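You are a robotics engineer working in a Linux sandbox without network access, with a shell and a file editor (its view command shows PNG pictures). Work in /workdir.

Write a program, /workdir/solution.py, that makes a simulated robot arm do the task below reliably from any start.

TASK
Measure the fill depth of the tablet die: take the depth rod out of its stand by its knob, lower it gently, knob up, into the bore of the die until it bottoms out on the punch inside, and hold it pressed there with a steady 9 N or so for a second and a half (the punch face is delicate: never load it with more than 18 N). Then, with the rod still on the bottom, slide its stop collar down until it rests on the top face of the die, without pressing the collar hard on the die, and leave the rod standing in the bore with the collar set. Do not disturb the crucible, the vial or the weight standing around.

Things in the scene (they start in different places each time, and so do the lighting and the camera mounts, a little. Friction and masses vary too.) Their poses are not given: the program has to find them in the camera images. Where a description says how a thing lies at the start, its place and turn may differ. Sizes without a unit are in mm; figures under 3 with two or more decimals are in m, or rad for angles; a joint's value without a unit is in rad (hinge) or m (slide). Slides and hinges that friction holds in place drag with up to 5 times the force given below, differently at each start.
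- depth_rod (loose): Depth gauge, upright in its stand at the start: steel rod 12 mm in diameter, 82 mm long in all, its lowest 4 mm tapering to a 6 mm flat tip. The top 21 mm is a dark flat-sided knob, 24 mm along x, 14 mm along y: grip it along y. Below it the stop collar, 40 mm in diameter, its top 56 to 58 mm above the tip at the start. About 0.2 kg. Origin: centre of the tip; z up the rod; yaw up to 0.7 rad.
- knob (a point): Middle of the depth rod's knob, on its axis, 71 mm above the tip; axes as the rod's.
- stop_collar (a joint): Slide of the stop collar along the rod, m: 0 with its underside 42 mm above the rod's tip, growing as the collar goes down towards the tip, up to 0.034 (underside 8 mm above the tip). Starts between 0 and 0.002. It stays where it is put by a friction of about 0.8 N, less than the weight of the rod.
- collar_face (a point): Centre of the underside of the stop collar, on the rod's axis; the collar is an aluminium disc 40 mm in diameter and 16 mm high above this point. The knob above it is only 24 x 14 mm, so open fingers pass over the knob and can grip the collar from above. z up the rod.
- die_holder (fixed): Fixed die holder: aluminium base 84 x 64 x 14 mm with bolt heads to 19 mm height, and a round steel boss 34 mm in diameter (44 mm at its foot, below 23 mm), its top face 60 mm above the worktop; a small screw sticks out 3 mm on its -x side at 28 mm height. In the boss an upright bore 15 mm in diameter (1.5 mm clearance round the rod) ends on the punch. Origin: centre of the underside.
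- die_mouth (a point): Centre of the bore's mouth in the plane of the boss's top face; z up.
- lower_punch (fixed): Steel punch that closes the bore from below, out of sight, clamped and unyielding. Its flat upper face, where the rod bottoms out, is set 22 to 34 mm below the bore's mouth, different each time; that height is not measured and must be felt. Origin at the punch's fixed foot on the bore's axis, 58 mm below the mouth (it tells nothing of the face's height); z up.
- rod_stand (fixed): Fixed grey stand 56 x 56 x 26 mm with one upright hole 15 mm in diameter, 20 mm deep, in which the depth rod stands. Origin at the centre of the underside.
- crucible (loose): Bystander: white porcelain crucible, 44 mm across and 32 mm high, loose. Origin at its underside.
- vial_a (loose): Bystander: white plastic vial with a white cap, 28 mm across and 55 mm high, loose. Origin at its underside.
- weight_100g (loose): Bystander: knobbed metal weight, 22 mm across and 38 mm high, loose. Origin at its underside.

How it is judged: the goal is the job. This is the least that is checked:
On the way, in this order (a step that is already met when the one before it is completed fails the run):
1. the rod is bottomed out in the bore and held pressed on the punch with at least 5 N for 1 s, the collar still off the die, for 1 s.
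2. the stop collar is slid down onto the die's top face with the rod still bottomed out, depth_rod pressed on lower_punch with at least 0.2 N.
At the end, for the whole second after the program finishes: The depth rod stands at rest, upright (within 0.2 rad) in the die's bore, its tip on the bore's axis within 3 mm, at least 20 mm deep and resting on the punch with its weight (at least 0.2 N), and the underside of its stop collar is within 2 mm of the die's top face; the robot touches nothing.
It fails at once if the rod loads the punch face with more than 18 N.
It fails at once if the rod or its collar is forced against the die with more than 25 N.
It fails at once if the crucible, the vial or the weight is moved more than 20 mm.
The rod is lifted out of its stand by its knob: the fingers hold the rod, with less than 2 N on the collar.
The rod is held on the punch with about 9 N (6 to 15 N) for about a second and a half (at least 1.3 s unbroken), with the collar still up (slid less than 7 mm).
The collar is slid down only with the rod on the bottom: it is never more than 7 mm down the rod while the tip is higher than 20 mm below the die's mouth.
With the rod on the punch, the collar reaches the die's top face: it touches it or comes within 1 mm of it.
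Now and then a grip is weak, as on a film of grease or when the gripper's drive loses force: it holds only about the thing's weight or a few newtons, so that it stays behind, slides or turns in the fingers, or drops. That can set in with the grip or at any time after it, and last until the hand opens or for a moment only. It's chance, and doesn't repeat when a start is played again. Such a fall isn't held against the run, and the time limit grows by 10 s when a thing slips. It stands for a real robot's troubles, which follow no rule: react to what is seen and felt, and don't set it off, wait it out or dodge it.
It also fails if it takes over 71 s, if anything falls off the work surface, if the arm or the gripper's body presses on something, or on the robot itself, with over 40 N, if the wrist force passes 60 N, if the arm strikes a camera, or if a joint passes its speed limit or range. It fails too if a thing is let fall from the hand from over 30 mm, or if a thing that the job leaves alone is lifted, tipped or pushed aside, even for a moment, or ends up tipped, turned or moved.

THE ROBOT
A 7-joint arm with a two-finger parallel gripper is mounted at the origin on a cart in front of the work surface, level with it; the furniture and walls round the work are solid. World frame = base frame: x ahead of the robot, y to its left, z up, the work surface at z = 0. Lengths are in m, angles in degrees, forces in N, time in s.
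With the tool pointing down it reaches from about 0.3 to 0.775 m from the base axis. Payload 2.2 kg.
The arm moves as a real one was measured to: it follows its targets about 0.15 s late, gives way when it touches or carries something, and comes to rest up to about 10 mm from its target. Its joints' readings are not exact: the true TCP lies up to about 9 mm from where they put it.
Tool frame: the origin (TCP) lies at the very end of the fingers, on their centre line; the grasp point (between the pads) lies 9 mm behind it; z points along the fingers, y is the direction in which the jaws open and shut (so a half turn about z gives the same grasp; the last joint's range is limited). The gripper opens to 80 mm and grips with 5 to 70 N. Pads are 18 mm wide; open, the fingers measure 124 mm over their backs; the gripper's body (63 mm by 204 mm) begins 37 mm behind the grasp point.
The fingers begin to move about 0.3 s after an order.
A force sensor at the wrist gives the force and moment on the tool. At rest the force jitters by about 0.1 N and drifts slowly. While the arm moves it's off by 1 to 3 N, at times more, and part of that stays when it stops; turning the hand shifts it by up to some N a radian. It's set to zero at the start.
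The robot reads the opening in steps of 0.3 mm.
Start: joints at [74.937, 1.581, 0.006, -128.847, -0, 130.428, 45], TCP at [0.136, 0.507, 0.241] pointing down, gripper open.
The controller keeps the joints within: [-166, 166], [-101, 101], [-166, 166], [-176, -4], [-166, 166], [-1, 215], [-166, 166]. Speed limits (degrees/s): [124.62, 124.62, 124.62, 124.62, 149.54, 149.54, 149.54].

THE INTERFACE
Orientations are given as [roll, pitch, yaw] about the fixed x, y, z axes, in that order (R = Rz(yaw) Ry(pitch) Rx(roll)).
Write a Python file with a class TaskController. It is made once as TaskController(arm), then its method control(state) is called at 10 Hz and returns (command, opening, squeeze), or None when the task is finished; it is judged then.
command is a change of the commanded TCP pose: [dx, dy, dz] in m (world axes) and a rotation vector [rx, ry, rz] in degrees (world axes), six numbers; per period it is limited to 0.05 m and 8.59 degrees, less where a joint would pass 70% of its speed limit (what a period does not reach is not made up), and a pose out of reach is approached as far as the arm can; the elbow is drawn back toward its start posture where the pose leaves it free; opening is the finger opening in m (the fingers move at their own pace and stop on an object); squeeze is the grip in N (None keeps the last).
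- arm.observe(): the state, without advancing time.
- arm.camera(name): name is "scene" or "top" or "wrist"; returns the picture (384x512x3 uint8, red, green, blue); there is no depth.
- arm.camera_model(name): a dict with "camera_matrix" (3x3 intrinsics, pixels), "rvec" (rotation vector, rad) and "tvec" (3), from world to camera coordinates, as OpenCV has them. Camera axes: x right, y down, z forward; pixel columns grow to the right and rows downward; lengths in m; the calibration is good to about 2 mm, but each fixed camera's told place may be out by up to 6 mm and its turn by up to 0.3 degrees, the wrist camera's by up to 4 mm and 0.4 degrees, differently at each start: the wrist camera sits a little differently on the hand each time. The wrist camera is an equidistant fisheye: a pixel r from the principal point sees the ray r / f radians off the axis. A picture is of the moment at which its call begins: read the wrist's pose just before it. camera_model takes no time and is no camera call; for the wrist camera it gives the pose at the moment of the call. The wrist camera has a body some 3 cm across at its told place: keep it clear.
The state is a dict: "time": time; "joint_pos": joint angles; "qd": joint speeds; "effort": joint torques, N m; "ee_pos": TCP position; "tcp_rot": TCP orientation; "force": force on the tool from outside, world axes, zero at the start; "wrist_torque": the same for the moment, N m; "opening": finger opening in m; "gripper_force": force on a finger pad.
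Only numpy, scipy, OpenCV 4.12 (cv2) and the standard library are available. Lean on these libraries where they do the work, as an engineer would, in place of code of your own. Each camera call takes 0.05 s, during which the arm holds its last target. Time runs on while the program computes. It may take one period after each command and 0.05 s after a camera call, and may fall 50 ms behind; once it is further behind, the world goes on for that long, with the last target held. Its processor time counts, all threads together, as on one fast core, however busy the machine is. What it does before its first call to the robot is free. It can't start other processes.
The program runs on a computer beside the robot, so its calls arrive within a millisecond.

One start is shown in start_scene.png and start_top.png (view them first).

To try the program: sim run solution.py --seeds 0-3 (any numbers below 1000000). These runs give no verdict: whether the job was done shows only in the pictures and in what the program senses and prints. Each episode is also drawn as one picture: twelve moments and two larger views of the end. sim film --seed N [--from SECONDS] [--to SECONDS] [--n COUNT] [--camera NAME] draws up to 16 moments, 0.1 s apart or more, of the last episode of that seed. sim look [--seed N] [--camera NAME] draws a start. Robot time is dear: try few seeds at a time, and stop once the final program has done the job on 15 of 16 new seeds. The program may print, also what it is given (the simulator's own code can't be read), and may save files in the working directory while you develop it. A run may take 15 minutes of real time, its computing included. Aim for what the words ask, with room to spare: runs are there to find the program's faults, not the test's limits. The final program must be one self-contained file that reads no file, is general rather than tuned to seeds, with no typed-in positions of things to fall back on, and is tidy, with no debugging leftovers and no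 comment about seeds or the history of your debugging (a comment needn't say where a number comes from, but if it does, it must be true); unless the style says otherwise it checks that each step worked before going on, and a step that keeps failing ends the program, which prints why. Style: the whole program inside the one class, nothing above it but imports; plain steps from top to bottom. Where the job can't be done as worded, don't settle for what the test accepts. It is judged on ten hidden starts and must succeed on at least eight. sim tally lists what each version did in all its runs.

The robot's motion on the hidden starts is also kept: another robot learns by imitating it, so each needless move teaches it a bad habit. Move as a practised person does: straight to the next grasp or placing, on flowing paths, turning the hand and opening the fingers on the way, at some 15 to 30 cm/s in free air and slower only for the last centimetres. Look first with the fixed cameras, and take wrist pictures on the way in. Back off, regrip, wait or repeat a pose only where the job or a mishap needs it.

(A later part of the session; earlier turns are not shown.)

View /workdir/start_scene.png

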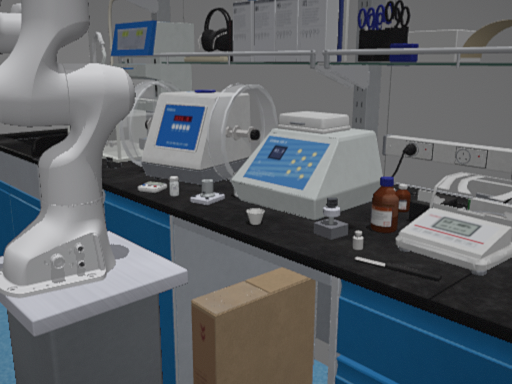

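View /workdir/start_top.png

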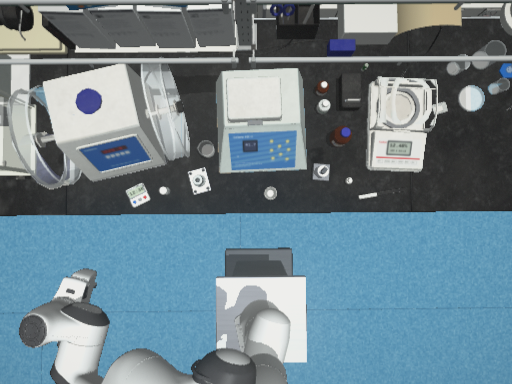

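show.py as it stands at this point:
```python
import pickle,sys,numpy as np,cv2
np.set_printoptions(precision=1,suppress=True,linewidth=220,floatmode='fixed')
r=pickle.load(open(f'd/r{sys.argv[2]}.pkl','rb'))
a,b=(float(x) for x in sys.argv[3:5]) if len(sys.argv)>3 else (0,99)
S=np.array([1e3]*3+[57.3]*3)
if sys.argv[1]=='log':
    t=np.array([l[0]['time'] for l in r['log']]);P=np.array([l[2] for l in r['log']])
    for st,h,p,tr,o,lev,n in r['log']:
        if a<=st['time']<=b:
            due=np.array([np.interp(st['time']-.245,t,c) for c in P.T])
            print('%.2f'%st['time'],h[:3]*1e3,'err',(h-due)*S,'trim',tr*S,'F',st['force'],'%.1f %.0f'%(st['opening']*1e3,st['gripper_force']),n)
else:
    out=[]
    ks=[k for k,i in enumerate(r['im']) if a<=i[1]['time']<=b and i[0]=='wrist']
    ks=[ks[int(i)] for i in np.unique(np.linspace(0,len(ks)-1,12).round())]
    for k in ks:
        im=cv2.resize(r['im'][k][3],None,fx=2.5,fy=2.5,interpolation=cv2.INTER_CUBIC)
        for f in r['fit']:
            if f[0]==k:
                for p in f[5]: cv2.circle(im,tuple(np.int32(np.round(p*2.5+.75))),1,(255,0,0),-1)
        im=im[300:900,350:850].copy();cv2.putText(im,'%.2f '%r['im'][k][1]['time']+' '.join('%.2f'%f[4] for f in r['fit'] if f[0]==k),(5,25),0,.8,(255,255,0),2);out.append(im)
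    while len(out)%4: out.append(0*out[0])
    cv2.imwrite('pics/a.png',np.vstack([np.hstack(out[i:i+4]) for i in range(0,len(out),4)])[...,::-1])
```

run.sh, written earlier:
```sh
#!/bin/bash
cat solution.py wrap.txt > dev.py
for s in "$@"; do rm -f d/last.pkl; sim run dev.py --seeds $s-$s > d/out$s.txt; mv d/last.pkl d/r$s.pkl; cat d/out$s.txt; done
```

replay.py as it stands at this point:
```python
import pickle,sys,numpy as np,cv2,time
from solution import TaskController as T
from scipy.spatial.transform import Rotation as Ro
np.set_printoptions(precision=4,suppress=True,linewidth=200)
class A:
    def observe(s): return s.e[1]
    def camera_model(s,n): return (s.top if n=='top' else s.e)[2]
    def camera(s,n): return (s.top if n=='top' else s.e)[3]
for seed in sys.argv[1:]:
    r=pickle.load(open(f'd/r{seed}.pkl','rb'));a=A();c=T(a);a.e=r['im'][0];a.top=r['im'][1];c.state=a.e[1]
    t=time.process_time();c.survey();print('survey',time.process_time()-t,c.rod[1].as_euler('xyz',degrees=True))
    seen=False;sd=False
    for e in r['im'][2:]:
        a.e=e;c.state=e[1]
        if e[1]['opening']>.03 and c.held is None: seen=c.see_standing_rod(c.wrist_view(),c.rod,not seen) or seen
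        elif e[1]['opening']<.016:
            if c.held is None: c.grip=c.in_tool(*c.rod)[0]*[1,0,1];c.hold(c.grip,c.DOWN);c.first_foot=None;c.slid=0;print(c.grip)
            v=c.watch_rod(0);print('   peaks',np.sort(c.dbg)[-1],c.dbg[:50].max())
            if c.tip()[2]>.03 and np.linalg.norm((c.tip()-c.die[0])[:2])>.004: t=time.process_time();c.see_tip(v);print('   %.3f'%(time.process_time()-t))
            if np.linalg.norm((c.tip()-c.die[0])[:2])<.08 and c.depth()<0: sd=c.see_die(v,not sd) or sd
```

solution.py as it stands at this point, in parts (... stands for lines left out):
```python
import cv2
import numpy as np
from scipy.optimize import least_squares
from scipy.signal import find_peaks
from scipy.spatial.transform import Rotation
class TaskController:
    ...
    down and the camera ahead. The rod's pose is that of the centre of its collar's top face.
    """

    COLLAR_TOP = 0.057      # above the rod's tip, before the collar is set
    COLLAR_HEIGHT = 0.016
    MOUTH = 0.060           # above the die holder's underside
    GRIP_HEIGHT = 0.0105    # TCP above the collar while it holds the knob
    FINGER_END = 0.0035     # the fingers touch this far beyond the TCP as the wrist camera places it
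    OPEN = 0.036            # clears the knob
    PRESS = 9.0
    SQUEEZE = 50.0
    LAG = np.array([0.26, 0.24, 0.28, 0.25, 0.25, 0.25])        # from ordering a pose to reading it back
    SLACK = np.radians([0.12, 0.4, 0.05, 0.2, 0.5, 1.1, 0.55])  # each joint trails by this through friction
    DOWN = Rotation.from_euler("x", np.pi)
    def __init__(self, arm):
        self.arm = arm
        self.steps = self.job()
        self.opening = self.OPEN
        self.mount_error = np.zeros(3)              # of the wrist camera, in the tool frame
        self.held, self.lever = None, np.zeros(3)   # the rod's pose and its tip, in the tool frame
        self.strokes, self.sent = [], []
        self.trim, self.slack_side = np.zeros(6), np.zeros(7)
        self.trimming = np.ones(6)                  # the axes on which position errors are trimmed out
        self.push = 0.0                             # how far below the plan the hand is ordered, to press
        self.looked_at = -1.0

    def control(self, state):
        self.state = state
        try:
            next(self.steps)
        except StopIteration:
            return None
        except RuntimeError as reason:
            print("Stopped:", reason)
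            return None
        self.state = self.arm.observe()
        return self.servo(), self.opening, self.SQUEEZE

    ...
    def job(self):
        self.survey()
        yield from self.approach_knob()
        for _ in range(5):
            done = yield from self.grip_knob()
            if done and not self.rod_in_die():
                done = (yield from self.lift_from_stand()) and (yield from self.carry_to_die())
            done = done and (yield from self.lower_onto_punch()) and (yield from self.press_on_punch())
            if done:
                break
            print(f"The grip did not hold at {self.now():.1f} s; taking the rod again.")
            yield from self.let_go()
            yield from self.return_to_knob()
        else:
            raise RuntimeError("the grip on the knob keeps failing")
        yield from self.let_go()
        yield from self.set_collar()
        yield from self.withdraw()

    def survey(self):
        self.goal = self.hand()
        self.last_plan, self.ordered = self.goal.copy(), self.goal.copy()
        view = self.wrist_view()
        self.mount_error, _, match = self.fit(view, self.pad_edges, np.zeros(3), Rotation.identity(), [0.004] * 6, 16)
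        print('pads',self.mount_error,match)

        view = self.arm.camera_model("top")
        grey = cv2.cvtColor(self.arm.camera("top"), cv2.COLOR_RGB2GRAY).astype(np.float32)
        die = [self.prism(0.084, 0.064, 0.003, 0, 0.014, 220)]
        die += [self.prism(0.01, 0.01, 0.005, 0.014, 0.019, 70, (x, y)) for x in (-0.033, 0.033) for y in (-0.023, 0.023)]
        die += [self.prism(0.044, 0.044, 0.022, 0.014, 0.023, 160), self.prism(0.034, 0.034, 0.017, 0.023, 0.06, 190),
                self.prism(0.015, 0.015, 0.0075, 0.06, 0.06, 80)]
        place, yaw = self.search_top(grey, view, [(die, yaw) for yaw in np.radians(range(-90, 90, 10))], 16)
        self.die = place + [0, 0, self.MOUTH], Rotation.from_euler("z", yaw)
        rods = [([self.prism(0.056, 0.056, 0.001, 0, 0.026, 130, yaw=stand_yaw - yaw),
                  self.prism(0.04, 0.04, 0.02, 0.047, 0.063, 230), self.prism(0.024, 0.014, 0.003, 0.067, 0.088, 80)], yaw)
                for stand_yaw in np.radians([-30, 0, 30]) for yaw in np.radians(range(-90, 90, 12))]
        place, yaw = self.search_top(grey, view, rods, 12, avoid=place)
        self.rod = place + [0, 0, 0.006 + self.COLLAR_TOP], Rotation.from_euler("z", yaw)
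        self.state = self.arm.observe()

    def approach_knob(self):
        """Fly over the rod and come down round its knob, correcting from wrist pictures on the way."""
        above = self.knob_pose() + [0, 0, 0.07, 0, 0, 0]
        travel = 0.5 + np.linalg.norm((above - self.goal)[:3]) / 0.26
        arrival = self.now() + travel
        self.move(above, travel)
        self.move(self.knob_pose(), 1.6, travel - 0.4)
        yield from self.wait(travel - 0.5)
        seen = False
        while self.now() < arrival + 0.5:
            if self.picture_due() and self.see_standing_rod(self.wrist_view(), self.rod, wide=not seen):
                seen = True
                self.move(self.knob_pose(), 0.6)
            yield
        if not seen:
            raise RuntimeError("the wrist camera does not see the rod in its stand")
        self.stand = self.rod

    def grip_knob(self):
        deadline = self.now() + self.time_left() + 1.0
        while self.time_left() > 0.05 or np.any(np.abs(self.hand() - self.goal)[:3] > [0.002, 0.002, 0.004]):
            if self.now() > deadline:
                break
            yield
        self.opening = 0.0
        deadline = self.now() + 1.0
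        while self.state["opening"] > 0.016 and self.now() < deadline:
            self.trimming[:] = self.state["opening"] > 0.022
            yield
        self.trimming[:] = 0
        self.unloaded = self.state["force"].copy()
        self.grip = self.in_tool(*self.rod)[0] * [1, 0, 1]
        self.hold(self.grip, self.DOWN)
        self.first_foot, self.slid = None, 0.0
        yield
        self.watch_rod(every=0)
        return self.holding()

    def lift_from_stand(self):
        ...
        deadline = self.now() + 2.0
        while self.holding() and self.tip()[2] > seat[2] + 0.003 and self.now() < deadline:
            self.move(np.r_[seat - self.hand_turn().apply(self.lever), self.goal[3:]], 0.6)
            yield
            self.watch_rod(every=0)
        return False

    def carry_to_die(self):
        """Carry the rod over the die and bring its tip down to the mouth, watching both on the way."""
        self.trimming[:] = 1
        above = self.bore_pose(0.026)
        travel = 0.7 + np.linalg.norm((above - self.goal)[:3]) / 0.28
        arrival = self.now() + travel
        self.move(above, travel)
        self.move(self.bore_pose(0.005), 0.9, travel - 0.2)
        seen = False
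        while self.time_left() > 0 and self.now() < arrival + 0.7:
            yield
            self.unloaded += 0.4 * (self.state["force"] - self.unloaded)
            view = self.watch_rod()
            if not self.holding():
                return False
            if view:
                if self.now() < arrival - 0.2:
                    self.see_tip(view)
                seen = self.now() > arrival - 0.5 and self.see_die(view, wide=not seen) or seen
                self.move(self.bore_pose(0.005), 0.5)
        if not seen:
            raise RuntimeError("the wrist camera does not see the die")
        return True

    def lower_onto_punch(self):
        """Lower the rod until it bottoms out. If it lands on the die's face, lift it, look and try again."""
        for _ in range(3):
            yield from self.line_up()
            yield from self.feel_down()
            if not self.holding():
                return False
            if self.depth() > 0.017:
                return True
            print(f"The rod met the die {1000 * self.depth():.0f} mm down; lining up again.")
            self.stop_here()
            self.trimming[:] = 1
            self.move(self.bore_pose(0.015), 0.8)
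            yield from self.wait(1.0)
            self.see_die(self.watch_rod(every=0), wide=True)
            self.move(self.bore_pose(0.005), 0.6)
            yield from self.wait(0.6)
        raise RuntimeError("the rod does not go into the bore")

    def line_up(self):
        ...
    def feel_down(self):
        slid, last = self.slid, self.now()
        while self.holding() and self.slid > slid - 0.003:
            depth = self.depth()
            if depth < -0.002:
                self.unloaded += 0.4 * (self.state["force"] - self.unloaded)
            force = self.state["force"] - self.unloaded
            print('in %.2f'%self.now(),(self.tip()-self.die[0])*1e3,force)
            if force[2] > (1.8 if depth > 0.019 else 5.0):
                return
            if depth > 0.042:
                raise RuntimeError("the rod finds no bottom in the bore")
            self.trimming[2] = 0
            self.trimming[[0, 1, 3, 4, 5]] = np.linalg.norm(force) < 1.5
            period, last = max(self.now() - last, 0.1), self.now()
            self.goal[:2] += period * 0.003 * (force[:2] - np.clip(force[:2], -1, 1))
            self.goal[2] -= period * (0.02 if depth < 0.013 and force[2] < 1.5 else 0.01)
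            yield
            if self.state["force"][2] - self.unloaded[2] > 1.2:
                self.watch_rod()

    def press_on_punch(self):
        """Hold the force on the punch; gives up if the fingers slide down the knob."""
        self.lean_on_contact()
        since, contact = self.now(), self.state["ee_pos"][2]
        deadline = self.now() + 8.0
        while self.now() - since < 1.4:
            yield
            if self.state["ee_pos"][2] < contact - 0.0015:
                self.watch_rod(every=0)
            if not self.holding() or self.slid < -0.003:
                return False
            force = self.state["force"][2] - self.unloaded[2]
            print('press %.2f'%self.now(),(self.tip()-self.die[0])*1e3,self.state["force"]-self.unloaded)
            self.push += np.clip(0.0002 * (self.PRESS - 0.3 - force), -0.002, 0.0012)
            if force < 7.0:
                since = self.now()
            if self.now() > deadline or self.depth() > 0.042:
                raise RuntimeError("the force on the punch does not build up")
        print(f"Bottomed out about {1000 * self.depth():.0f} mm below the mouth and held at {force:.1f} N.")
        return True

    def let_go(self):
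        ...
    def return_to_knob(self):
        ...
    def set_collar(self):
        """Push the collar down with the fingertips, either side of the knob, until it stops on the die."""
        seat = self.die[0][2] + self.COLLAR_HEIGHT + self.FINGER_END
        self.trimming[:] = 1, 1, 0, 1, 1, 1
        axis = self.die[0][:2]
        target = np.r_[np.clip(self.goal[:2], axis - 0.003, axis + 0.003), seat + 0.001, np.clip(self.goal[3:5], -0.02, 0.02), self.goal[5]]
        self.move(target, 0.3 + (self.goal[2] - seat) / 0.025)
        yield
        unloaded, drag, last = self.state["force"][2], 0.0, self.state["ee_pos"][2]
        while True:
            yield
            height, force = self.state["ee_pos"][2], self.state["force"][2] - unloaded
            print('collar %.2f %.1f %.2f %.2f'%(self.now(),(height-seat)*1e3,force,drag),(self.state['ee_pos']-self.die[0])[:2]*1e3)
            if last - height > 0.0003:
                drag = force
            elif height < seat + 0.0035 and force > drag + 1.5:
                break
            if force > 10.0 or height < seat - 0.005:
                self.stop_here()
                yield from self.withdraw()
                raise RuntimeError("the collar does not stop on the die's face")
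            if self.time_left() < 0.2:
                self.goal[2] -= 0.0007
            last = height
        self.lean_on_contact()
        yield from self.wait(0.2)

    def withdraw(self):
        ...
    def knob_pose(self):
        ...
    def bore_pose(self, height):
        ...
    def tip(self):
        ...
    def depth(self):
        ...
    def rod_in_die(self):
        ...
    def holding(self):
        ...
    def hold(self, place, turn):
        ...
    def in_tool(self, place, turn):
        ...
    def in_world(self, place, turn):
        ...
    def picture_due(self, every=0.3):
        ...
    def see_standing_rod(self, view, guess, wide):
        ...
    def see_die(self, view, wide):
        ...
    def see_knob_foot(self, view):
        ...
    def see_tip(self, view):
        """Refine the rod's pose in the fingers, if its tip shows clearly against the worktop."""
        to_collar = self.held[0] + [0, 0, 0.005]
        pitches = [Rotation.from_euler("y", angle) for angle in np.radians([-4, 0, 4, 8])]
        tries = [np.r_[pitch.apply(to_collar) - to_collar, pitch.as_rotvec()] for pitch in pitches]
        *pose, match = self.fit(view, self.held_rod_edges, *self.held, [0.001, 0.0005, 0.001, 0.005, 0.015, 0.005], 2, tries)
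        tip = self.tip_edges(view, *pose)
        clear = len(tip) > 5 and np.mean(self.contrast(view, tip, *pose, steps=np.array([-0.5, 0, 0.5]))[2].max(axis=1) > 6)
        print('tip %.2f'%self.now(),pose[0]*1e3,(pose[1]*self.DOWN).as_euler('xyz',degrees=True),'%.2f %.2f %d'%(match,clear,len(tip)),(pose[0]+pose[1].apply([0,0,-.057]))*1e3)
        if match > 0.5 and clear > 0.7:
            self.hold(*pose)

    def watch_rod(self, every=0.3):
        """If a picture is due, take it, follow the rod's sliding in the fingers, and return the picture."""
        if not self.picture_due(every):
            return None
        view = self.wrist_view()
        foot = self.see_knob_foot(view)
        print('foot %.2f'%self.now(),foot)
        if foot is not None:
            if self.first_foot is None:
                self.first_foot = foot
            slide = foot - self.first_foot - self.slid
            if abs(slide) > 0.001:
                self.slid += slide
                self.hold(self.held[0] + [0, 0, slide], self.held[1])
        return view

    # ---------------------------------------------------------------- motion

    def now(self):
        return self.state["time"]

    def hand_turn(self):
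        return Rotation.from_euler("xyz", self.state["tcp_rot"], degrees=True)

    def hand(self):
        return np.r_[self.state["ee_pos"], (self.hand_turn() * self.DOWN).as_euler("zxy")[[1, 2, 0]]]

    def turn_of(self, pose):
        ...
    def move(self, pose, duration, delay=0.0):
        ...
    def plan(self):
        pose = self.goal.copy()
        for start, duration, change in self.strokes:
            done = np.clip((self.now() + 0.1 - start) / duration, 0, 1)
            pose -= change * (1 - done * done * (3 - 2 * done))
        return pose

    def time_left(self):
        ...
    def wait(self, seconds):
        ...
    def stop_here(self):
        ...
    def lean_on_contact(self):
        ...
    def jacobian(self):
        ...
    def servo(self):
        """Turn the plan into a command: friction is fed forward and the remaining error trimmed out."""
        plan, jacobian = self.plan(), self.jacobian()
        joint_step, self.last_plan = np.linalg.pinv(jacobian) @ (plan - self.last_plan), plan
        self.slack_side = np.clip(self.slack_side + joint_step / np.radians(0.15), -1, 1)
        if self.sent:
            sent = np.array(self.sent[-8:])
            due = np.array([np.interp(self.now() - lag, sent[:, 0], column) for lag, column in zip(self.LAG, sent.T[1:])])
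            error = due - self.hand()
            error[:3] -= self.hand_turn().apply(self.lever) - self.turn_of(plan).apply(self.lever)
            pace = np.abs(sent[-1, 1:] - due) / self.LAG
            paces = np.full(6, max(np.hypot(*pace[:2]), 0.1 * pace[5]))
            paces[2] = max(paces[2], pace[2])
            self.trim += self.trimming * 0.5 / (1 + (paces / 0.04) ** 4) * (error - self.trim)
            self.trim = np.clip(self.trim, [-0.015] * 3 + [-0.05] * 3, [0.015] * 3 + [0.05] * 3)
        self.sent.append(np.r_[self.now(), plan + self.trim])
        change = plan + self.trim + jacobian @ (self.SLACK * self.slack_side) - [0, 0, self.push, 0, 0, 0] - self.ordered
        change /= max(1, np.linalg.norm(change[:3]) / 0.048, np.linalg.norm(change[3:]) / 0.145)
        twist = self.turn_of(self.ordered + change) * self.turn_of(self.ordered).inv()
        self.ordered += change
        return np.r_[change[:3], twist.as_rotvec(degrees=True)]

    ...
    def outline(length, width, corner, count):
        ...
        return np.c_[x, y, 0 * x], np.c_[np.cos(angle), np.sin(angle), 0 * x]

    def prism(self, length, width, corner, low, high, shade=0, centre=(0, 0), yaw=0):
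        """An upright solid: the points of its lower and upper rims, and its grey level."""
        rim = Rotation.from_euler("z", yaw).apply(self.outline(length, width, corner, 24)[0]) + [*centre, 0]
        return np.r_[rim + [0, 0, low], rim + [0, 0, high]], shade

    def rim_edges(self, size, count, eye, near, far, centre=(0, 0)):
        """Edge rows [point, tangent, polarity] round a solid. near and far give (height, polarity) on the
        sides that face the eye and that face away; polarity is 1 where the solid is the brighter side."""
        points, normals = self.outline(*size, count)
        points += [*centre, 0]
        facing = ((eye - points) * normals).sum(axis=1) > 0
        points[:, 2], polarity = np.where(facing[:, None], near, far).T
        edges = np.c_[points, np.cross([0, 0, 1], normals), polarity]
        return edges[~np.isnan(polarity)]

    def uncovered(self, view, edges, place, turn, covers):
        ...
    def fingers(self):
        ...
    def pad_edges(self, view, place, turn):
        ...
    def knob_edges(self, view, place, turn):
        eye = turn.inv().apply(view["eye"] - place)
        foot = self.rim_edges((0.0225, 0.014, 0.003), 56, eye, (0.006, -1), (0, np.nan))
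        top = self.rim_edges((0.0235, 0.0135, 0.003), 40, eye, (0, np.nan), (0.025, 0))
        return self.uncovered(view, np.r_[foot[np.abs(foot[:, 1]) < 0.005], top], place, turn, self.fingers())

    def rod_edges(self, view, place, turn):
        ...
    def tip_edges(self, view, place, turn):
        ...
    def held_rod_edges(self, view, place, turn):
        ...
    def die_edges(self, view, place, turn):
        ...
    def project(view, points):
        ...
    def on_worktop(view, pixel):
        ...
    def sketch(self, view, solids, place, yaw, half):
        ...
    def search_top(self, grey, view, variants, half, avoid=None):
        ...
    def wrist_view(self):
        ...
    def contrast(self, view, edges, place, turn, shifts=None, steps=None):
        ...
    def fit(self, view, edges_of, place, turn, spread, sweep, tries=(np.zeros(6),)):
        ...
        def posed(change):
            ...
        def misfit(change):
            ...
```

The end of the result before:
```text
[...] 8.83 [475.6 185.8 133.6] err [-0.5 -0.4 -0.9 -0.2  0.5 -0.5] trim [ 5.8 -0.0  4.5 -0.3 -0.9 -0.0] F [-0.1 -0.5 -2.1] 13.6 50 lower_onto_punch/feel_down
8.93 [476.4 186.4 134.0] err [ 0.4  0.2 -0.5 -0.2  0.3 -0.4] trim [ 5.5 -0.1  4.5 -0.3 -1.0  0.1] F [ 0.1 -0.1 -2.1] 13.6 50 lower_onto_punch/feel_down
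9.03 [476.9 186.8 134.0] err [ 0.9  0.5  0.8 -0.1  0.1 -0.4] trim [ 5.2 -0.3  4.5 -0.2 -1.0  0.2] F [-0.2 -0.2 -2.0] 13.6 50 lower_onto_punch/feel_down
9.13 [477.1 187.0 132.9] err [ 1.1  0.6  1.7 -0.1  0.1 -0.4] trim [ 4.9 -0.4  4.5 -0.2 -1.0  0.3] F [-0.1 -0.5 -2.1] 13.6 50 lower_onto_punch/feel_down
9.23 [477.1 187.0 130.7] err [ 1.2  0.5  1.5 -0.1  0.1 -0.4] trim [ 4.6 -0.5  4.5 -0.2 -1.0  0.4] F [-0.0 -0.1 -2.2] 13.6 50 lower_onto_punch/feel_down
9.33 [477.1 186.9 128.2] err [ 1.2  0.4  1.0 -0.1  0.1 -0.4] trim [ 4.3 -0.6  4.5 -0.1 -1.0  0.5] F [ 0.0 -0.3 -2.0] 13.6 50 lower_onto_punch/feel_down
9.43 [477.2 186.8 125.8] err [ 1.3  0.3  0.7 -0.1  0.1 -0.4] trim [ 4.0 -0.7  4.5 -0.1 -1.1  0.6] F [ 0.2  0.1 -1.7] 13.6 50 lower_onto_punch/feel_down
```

```bash
cd /workdir; python3 show.py im 2 2 6; cp pics/a.png pics/b.png;  OMP_NUM_THREADS=1 python3 replay.py 2 | head -5
```

View /workdir/pics/b.png

```text
pads [-0.003  -0.0001 -0.0005] 1.0
survey 0.26249609100000004 [ 0.  0. 42.]
rod 3.08 [ 0.4412 -0.1431  0.0666] [ 0.1639  0.0544 29.5719] 0.72
rod 3.43 [ 0.4413 -0.1433  0.0661] [-0.243   0.1566 34.9238] 0.69
rod 3.78 [ 0.4411 -0.1427  0.0652] [-0.0065  0.0764 39.1857] 0.71
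Traceback (most recent call last):
  File "/workdir/replay.py", line 18, in <module>
    v=c.watch_rod(0);print('   peaks',np.sort(c.dbg)[-1],c.dbg[:50].max())
                                              ^^^^^
AttributeError: 'TaskController' object has no attribute 'dbg'
```

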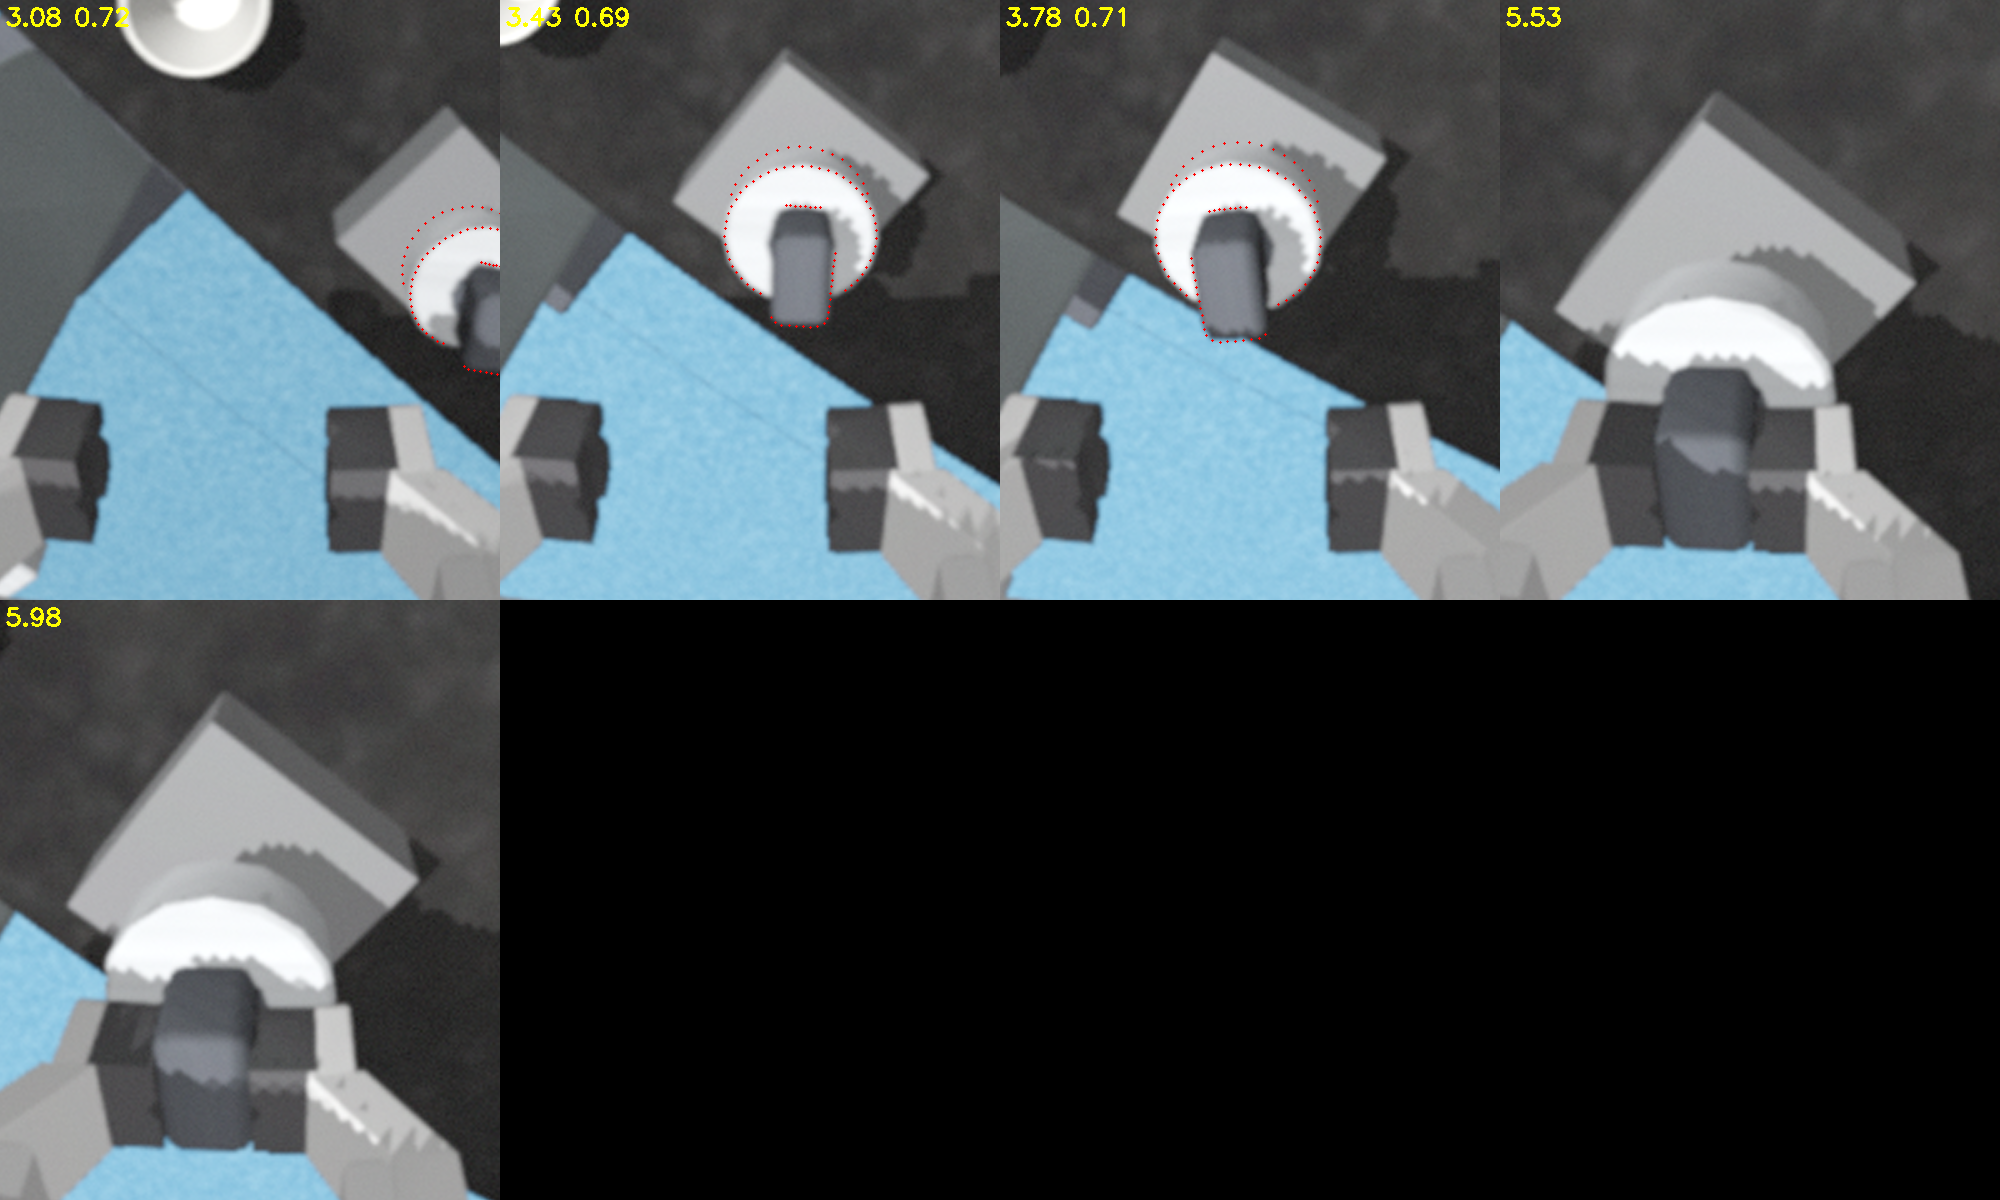

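```bash
cd /workdir; python3 - <<'E'
s=open('solution.py').read()
def rep(a,b,n=1):
    global s
    assert s.count(a)>=1,a
    s=s.replace(a,b)
def between(a,b,new):
    global s
    i=s.index(a);j=s.index(b,i);s=s[:i]+new+s[j:]
rep("        self.looked_at = -1.0\n","        self.clock, self.looked_at = 0.0, -1.0      # the clock counts control periods, without camera calls\n")
rep("        self.state = self.arm.observe()\n        return self.servo()","        self.state = self.arm.observe()\n        self.clock += 0.1\n        return self.servo()")
between("    def now(self):","    def hand_turn","")
rep('np.interp(self.now() - lag','np.interp(self.state["time"] - lag')
rep('np.r_[self.now(), plan','np.r_[self.state["time"], plan')
rep("(self.now() + 0.1 - start)","(self.clock - start)")
rep("'%self.now()","'%self.state['time']");rep("'%(self.now()","'%(self.state['time']")
rep("self.now()","self.clock")
rep("every=0.3","every=0.25")
rep("FINGER_END = 0.0035 ","FINGER_END = 0.003  ")
rep("        yield from self.wait(travel - 0.5)\n","        yield from self.wait(travel - 0.1)\n")
rep("while self.clock < arrival + 0.5:","while self.clock < arrival + 0.6:")
rep("self.move(self.knob_pose(), 1.6, travel - 0.4)","self.move(self.knob_pose(), 1.5, travel - 0.35)")
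rep("self.move(self.knob_pose(), 0.6)","self.move(self.knob_pose(), 0.5)")
rep("near, far, centre=(0, 0)):","near, far, centre=(0, 0), graze=0.0):")
rep("sum(axis=1) > 0\n","sum(axis=1) > graze\n")
rep("(0, np.nan), (0.025, 0))","(0, np.nan), (0.025, 0), graze=0.015)")
between("    def carry_to_die(","    def lower_onto_punch",'''    def carry_to_die(self):
        """Carry the rod over the die and bring its tip down to the mouth, looking at both on the way."""
        self.trimming[:] = 1
        above = self.bore_pose(0.026)
        travel = 0.7 + np.linalg.norm((above - self.goal)[:3]) / 0.28
        arrival = self.clock + travel
        self.move(above, travel)
        self.move(self.bore_pose(0.005), 0.9, travel - 0.15)
        seen = False
        while self.clock < arrival + 0.55:
            yield
            self.unloaded += 0.4 * (self.state["force"] - self.unloaded)
            if not self.holding():
                return False
            near = self.clock > arrival - 0.35
            view = self.watch_rod(every=0.25 if near or not self.tip_seen else 0.55)
            if view:
                if self.clock < arrival and not self.tip_seen:
                    self.see_tip(view)
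                if near and self.see_die(view, wide=not seen):
                    seen = True
                self.move(self.bore_pose(0.005), 0.5)
        if not seen:
            raise RuntimeError("the wrist camera does not see the die")
        return True

''')
rep("            self.hold(*pose)\n","            self.hold(*pose)\n            self.tip_seen = True\n")
rep("                self.slid += slide\n","                self.slid, self.tip_seen = self.slid + slide, False\n")
rep("self.first_foot, self.slid = None, 0.0","self.first_foot, self.slid, self.tip_seen = None, 0.0, False")
rep("slid, last = self.slid, self.clock","slid = self.slid")
rep("            period, last = max(self.clock - last, 0.1), self.clock\n","")
rep("period * 0.003 *","0.0003 *")
rep("period * (0.02 if depth < 0.013 and force[2] < 1.5 else 0.01)","0.002 if -0.001 < depth < 0.014 and force[2] < 1.5 else 0.0011")
rep("            if depth > 0.042:\n                raise RuntimeError(\"the rod finds no bottom in the bore\")\n            self.trimming[2] = 0\n","            if depth > 0.042:\n                raise RuntimeError(\"the rod finds no bottom in the bore\")\n            self.trimming[2] = 0\n")
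rep('''            self.push += np.clip(0.0002 * (self.PRESS - 0.3 - force), -0.002, 0.0012)
''','''            forces.append(force)
            coming = force + 1.5 * (force - forces[-4:][0])  # the arm answers late: allow for the present rise
            self.push += np.clip(0.00025 * (self.PRESS - coming), -0.002, 0.0014)
''')
rep("        deadline = self.clock + 8.0\n","        deadline, forces = self.clock + 8.0, []\n")
rep("            if force < 7.0:","            if force < 7.5:")
rep("while self.clock - since < 1.4:","while self.clock - since < 1.35:")
rep('''            if self.time_left() < 0.2:
                self.goal[2] -= 0.0007''','''            if self.time_left() < 0.3:
                self.goal[2] -= 0.0012 if height > seat + 0.004 else 0.0007''')
open('solution.py','w').write(s)
E
sed -i "s/;print('   peaks',np.sort(c.dbg)\[-1\],c.dbg\[:50\].max())//" replay.py; sed -i 's/c.first_foot=None;/c.first_foot=None;c.tip_seen=False;/' replay.py
OMP_NUM_THREADS=1 python3 replay.py 0 1 2 3 | grep ^rod
cat > brief.py <<'E'
import sys,re
for s in sys.argv[1:]:
    L=[l.strip() for l in open(f'd/out{s}.txt')];out=[]
    for i,l in enumerate(L):
        k=l.split(' ')[0];nx=L[i+1].split(' ')[0] if i+1<len(L) else ''
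        if k=='in':
            z=float(re.findall(r'-?[\d.]+',l.split('[')[1])[2])
            if -3<z<1.2 or nx=='press': out.append(l)
        elif k=='press':
            out.append('F%.1f'%float(re.findall(r'-?[\d.]+',l.split('[')[2])[2]))
        elif k=='collar':
            if nx!='collar': out.append(l)
        elif k=='foot': out.append('f%s'%(l.split()[2][:6]))
        elif k not in('printed:','1') : out.append(l)
    print(re.sub(r'\n(?=[Ff]-?\d)',' ','\n'.join(out)))
E
./run.sh 4 5 6 7 >/dev/null; python3 brief.py 4 5 6 7
```

```text
rod 2.67 [ 0.4708 -0.0302  0.0657] [-0.2227  0.1266 47.4098] 0.72
rod 2.92 [ 0.4709 -0.0302  0.066 ] [-0.2508  0.2159 46.956 ] 0.77
rod 3.17 [ 0.4713 -0.0302  0.0663] [ 0.0175  0.2771 47.4692] 0.75
rod 3.42 [ 0.4713 -0.0301  0.0661] [-0.0244  0.2832 47.8295] 0.74
rod 2.20 [0.4502 0.088  0.0641] [  0.1037  -0.2958 -37.8258] 0.81
rod 2.45 [0.4502 0.0883 0.0646] [  0.193    0.3247 -38.0209] 0.75
rod 2.70 [0.4503 0.0881 0.0652] [  0.1877   0.0863 -38.6069] 0.77
rod 2.95 [0.4503 0.0883 0.0653] [  0.351    0.1847 -38.3742] 0.82
rod 3.20 [0.4501 0.0886 0.0651] [  0.3721   0.2949 -37.6669] 0.79
rod 3.08 [ 0.4412 -0.1431  0.0665] [ 0.1552  0.0536 29.7616] 0.74
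rod 3.43 [ 0.4414 -0.1432  0.0663] [-0.3674  0.1671 35.7553] 0.66
rod 3.78 [ 0.4411 -0.1426  0.0654] [-0.2506  0.1603 37.8133] 0.69
rod 2.17 [0.4822 0.1767 0.064 ] [ -0.4564  -0.0942 -12.3878] 0.79
rod 2.52 [0.4828 0.1771 0.0659] [  0.1444   0.2259 -10.6905] 0.75
rod 2.87 [0.4824 0.1774 0.0651] [  0.1032   0.0549 -11.4644] 0.82
seed 4: ran (20.51 s, 0.21 s of it while the program computed)
peaks (forces smoothed over 0.04 s; joint_speed as a share of its limit): {'wrist_N': 6.75, 'joint_speed': 0.4}
pads [ 0.0004 -0.0005  0.0023] 1.0
rod 3.91 [ 0.4562 -0.258   0.0648] [-0.2446  0.2061 32.7825] 0.74
rod 4.26 [ 0.4563 -0.2579  0.0651] [-0.076   0.2008 34.0895] 0.80
rod 4.61 [ 0.4564 -0.2578  0.065 ] [-0.1108  0.2216 33.6613] 0.76 f0.0040 f0.0040 f0.0040 f0.0040
tip 6.91 [-0.1972 -0.1853  8.3193] [ 0.0372 -4.0036 -0.003 ] 0.71 0.00 0 [-4.1769 -0.2221 65.1802] f0.0040
tip 7.26 [-0.3632 -0.15    8.6217] [ 0.1102 -3.374   0.0043] 0.71 0.00 0 [-3.7179 -0.26   65.5227] f0.0040
tip 7.61 [-0.2671 -0.1103  8.5245] [ 0.0206 -3.3034  0.0036] 0.82 0.00 0 [-3.5516 -0.131  65.4298] f0.0040
tip 7.96 [-0.2372 -0.062   8.1651] [-0.0689 -3.5335 -0.0039] 0.80 0.00 0 [-3.7502  0.0068 65.0567] f0.0040
tip 8.31 [-0.3077  0.0192  8.2724] [ 0.0924 -3.2355 -0.0021] 0.76 0.00 0 [-3.5248 -0.0726 65.1815]
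die 8.31 [0.4476 0.055  0.0603] [ -0.2743  -0.2244 -17.0007] 0.86 [-0.0052 -0.0464  0.0284] f0.0040
tip 8.66 [-0.4259  0.0555  8.4675] [ 0.0968 -3.2683  0.0026] 0.76 0.00 0 [-3.6756 -0.0409 65.3748]
die 8.66 [0.4479 0.0552 0.0609] [ -0.163   -0.6413 -17.2013] 0.87 [-0.0093 -0.0031  0.0276] f0.0040
die 9.01 [0.4477 0.0554 0.0608] [ -0.1054  -0.6531 -17.203 ] 0.90 [-0.0049  0.0013  0.0257] f0.0040
die 9.36 [0.4479 0.0557 0.0619] [ -0.123   -0.2414 -17.2908] 0.89 [-0.0018 -0.0013  0.0096]
in 10.21 [0.0894 0.0692 0.4358] [0.046  0.5235 0.0987]
in 10.31 [ 0.0719 -0.053  -0.8442] [-0.1594  0.0485 -0.0536]
in 10.41 [ 0.0925 -0.0884 -2.2721] [-0.5032  0.1271 -0.2116] f0.0040
in 12.46 [  0.757    0.1083 -29.2767] [-0.5255  0.1769  2.7181] F3.3 F3.9 F5.6 F6.9 F6.3 F6.4 F6.5 F6.5 F6.7 F7.4 F8.0 F8.2 F8.1 F8.1 F8.2 F8.2 F8.3 F8.3 F8.3 F8.3 F8.4 F8.6 F8.8 F8.4
Bottomed out about 29 mm below the mouth and held at 8.4 N.
collar 17.76 -1.2 5.54 3.68 [4.2595 0.2579]
final [-0.8378  0.2355 28.594 ] [ 0.9784  0.2562 27.57  ] [-0.0291 -0.4026 -5.1094] 0.6666666666666666
seed 4 drawn, picture: /workdir/pics/film_19_4.png
seed 5: ran (24.66 s, 0.16 s of it while the program computed)
peaks (forces smoothed over 0.04 s; joint_speed as a share of its limit): {'wrist_N': 8.84, 'joint_speed': 0.28}
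pads [0.0025 0.0004 0.0011] 1.0
rod 2.56 [0.4762 0.1757 0.0646] [  0.0198   0.1222 -14.2221] 0.73
rod 2.91 [0.4762 0.176  0.065 ] [  0.1244   0.1225 -12.165 ] 0.69
rod 3.26 [0.4761 0.1765 0.0651] [  0.1217   0.0351 -13.0332] 0.65 f0.0034 f0.0034 f0.0034 f0.0034
tip 5.66 [-1.2316 -0.2127 10.7398] [ 0.0813 -2.4929  0.0007] 0.64 0.00 0 [-3.7109 -0.2936 67.6858] f0.0034
tip 6.01 [-1.2412  0.0727 10.8104] [-0.0566 -2.4466 -0.0025] 0.69 0.00 0 [-3.6744  0.1291 67.7585] f0.0034
tip 6.36 [-0.9507 -0.1865 10.5659] [ 0.0155 -1.8528  0.0069] 0.75 0.00 1 [-2.7937 -0.2021 67.5361] f0.0034
tip 6.71 [-0.1408  0.1291  8.3051] [ 0.055  -2.4096 -0.0029] 0.78 0.00 0 [-2.5372  0.0745 65.2547] f0.0034
tip 7.06 [-0.2411 -0.015   8.7533] [ 0.07   -1.8932 -0.0016] 0.75 0.00 0 [-2.1242 -0.0846 65.7222] f0.0034
tip 7.41 [-0.156   0.0317  8.5066] [ 0.0943 -2.028  -0.0015] 0.75 0.00 0 [-2.1731 -0.0621 65.4709]
die 7.41 [ 0.5174 -0.2216  0.0628] [-0.3816 -0.6036 -9.3998] 0.85 [-0.0178  0.0503  0.0236] f0.0034
tip 7.76 [-0.8426 -0.1301 10.1407] [ 0.0108 -1.9338 -0.0032] 0.67 0.00 0 [-2.766  -0.1407 67.1082]
die 7.76 [ 0.5174 -0.2213  0.0621] [-0.8576 -0.5383 -9.3516] 0.86 [-0.0118  0.0077  0.0241] f0.0034
die 8.11 [ 0.5172 -0.2213  0.0626] [-0.8084 -0.3683 -9.247 ] 0.90 [ 0.0017 -0.0007  0.023 ] f0.0034
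die 8.46 [ 0.5173 -0.2211  0.0627] [-0.9058 -0.3093 -9.2663] 0.92 [0.0003 0.0007 0.0105]
in 8.91 [1.0074 0.5333 0.6422] [-0.2073 -0.2051 -0.1245]
in 9.01 [ 0.9081  0.7409 -0.492 ] [-0.3611 -0.195   0.0154]
in 9.11 [ 0.717   0.839  -1.6983] [-0.2779  0.2756  0.3244] f0.0034
in 11.01 [  0.2588  -0.098  -28.7826] [-0.4394 -0.0428  1.833 ] F2.5 F2.9 F3.8 F5.0 F5.5 F5.7 F5.7 F5.8 F6.1 F6.7 F7.1 F7.2 F7.1 F7.2 F7.3 F7.8 F7.9 F7.8 F7.8 F7.9 F7.9 F7.9 F7.8 f0.0012 F7.9 f0.0006 F7.8 f0.0006 F7.8 f3.1225
The grip did not hold at 12.7 s; taking the rod again.
rod 14.56 [ 0.5179 -0.2204  0.0912] [ 0.0831  0.0682 -5.819 ] 0.58 f0.0040 f0.0040
in 16.61 [  0.2919   0.6833 -28.6134] [0.1717 0.1207 2.6192] F3.4 F3.7 F4.9 F5.9 F6.0 F6.1 F6.2 F6.3 F6.7 F7.2 F7.4 F7.5 F7.6 F7.6 F7.8 F8.0 F8.3 F8.3 F8.3 F8.3 F8.4 F8.4 F8.6 F8.7 F8.7 F8.7
Bottomed out about 29 mm below the mouth and held at 8.7 N.
collar 21.91 -0.8 5.55 3.42 [0.1729 0.6434]
final [ 1.0916 -1.6286 28.1025] [ 0.3559  0.7281 28.1584] [-0.0219  0.1277 -0.9275] 0.5384615384615384
seed 5 drawn, picture: /workdir/pics/film_20_5.png
seed 6: ran (21.53 s, 0.13 s of it while the program computed)
peaks (forces smoothed over 0.04 s; joint_speed as a share of its limit): {'wrist_N': 7.82, 'joint_speed': 0.31}
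pads [ 0.0001  0.0006 -0.0037] 0.9791666666666666
rod 4.03 [ 0.5301 -0.2702  0.0678] [  0.2908   0.1154 -52.0274] 0.65
rod 4.38 [ 0.53   -0.2701  0.0679] [  0.2082   0.0643 -53.6053] 0.69
rod 4.73 [ 0.5302 -0.2701  0.0681] [  0.1517  -0.0416 -55.0959] 0.68 f0.0048 f0.0048 f0.0048 f0.0048
tip 7.23 [-0.4982  0.1338  9.1084] [ 0.0646 -2.8539  0.0097] 0.69 0.00 5 [-3.3362  0.0691 66.0376] f0.0048
tip 7.58 [-0.7032  0.206   9.4133] [ 0.0489 -2.9697 -0.0031] 0.64 0.00 7 [-3.6562  0.1576 66.3367] f0.0048
tip 7.93 [-0.7362  0.1799  9.4121] [ 0.0289 -3.068  -0.0054] 0.72 0.00 7 [-3.7868  0.1515 66.3304] f0.0048
tip 8.28 [-0.5999  0.1641  9.2827] [ 0.0156 -2.8803 -0.0027] 0.73 0.00 5 [-3.4641  0.1487 66.2107] f0.0048
tip 8.63 [-0.6114  0.161   9.3043] [ 0.0574 -2.852  -0.0025] 0.75 0.00 5 [-3.4475  0.104  66.2337] f0.0048
tip 8.98 [-0.6703  0.142   9.4249] [ 0.0478 -2.7685 -0.0062] 0.73 0.00 5 [-3.4234  0.0947 66.3584] f0.0048
tip 9.33 [-0.6248  0.1632  9.3427] [ 0.0243 -2.8381  0.0006] 0.73 0.00 5 [-3.4471  0.139  66.2728]
die 9.33 [0.5012 0.1983 0.0606] [-0.2025 -0.8221 -5.4826] 0.86 [-0.0161 -0.0386  0.0263] f0.0048
die 9.68 [0.5012 0.1979 0.0618] [-0.3566 -0.9582 -5.4842] 0.88 [-0.0131 -0.0032  0.0242] f0.0048
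die 10.03 [0.5012 0.1978 0.062 ] [-0.2265 -0.4933 -5.5222] 0.90 [0.003  0.001  0.0224] f0.0048
die 10.38 [0.5012 0.1978 0.0626] [-0.1161 -0.4811 -5.5894] 0.88 [-0.001  -0.0006  0.0086]
in 10.93 [ 1.5839 -0.2614  0.4799] [-0.1893 -0.0994  0.0929]
in 11.03 [ 1.251  -0.3138 -0.6101] [-0.2755  0.1031  0.3982]
in 11.13 [ 0.7023 -0.5065 -1.9714] [ 0.1086 -0.1355  0.375 ] f0.0048
in 13.33 [  0.0606   0.0304 -31.8723] [ 0.1296 -0.2324  1.896 ] F2.6 F3.1 F4.0 F5.2 F5.7 F5.9 F6.2 F6.6 F6.9 F7.2 F7.3 F6.7 F7.1 F7.2 F7.8 F8.1 F8.4 F8.5 F8.7 F8.8 F9.0 F9.1 F9.2 F8.0 F8.2 F8.2 F8.5 F8.6
Bottomed out about 32 mm below the mouth and held at 8.6 N.
collar 18.78 -1.1 7.03 5.02 [1.5127 0.2947]
final [ 1.1835  0.1866 23.6748] [ 0.5595  0.2553 24.9361] [ 0.0802 -0.092   1.8322] 0.5897435897435898
seed 6 drawn, picture: /workdir/pics/film_21_6.png
seed 7: ran (22.02 s, 0.07 s of it while the program computed)
peaks (forces smoothed over 0.04 s; joint_speed as a share of its limit): {'wrist_N': 6.91, 'joint_speed': 0.22}
pads [-0.0001 -0.0018 -0.0017] 1.0
rod 2.67 [0.4339 0.0652 0.0647] [-0.171   0.0035 32.9571] 0.83
rod 3.02 [0.4337 0.0654 0.0644] [-0.2125  0.121  32.0735] 0.77
rod 3.37 [0.4335 0.0657 0.0639] [-0.2337  0.1285 33.7405] 0.74 f0.0040 f0.0086 f0.0086 f0.0092 f0.0092 f0.0086 f0.0086
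The grip did not hold at 6.0 s; taking the rod again.
rod 7.27 [0.4324 0.0656 0.0641] [-0.0894  0.0499 34.1473] 0.63 f0.0044 f0.0044 f0.0044 f0.0044
tip 9.67 [-0.2817 -0.1409 10.3666] [ 0.0499 -0.201  -0.0053] 0.72 0.00 12 [-0.4816 -0.1905 67.3662] f0.0044
tip 10.02 [-0.254  -0.1503 10.4317] [-0.0355  0.2196 -0.0072] 0.74 1.00 13 [-0.0356 -0.115  67.4313] f0.0044
die 10.37 [ 0.4508 -0.0458  0.0618] [  0.0988  -0.5715 -11.4385] 0.82 [-0.0114  0.0274  0.0242] f0.0044
die 10.72 [ 0.4505 -0.0454  0.0614] [ -0.2499  -0.6129 -11.3241] 0.93 [-0.0043  0.0029  0.0253] f0.0044
die 11.07 [ 0.4507 -0.0454  0.0621] [ -0.3367  -0.3458 -11.3121] 0.85 [ 0.0009 -0.0018  0.0192]
in 11.92 [0.0415 0.0815 1.0244] [-0.0057  0.2292  0.0614]
in 12.02 [-0.3021  0.1802 -0.1443] [-0.0695  0.2689 -0.1382]
in 12.12 [-0.4005  0.2725 -1.2523] [0.095  0.2634 0.1903]
in 12.22 [-0.478  0.289 -2.655] [0.4845 0.2022 0.2774] f0.0044
in 14.42 [  0.2429   0.0589 -31.6243] [-0.5186  0.0869  2.503 ] F3.3 F3.6 F5.1 F6.6 F6.5 F6.6 F6.6 F6.6 F6.7 F6.7 F7.6 F7.9 F8.0 F7.8 F7.8 F7.8 F8.4 F8.4 F8.4 F8.5 F8.3 F8.3 F8.5 F8.8
Bottomed out about 32 mm below the mouth and held at 8.8 N.
collar 19.27 -1.3 4.09 2.15 [ 1.4523 -0.2861]
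final [ 0.7323 -0.0892 24.3029] [ 0.5751  0.0754 25.2085] [ 0.1851 -0.1769  1.9025] 0.7948717948717948
seed 7 drawn, picture: /workdir/pics/film_22_7.png
```

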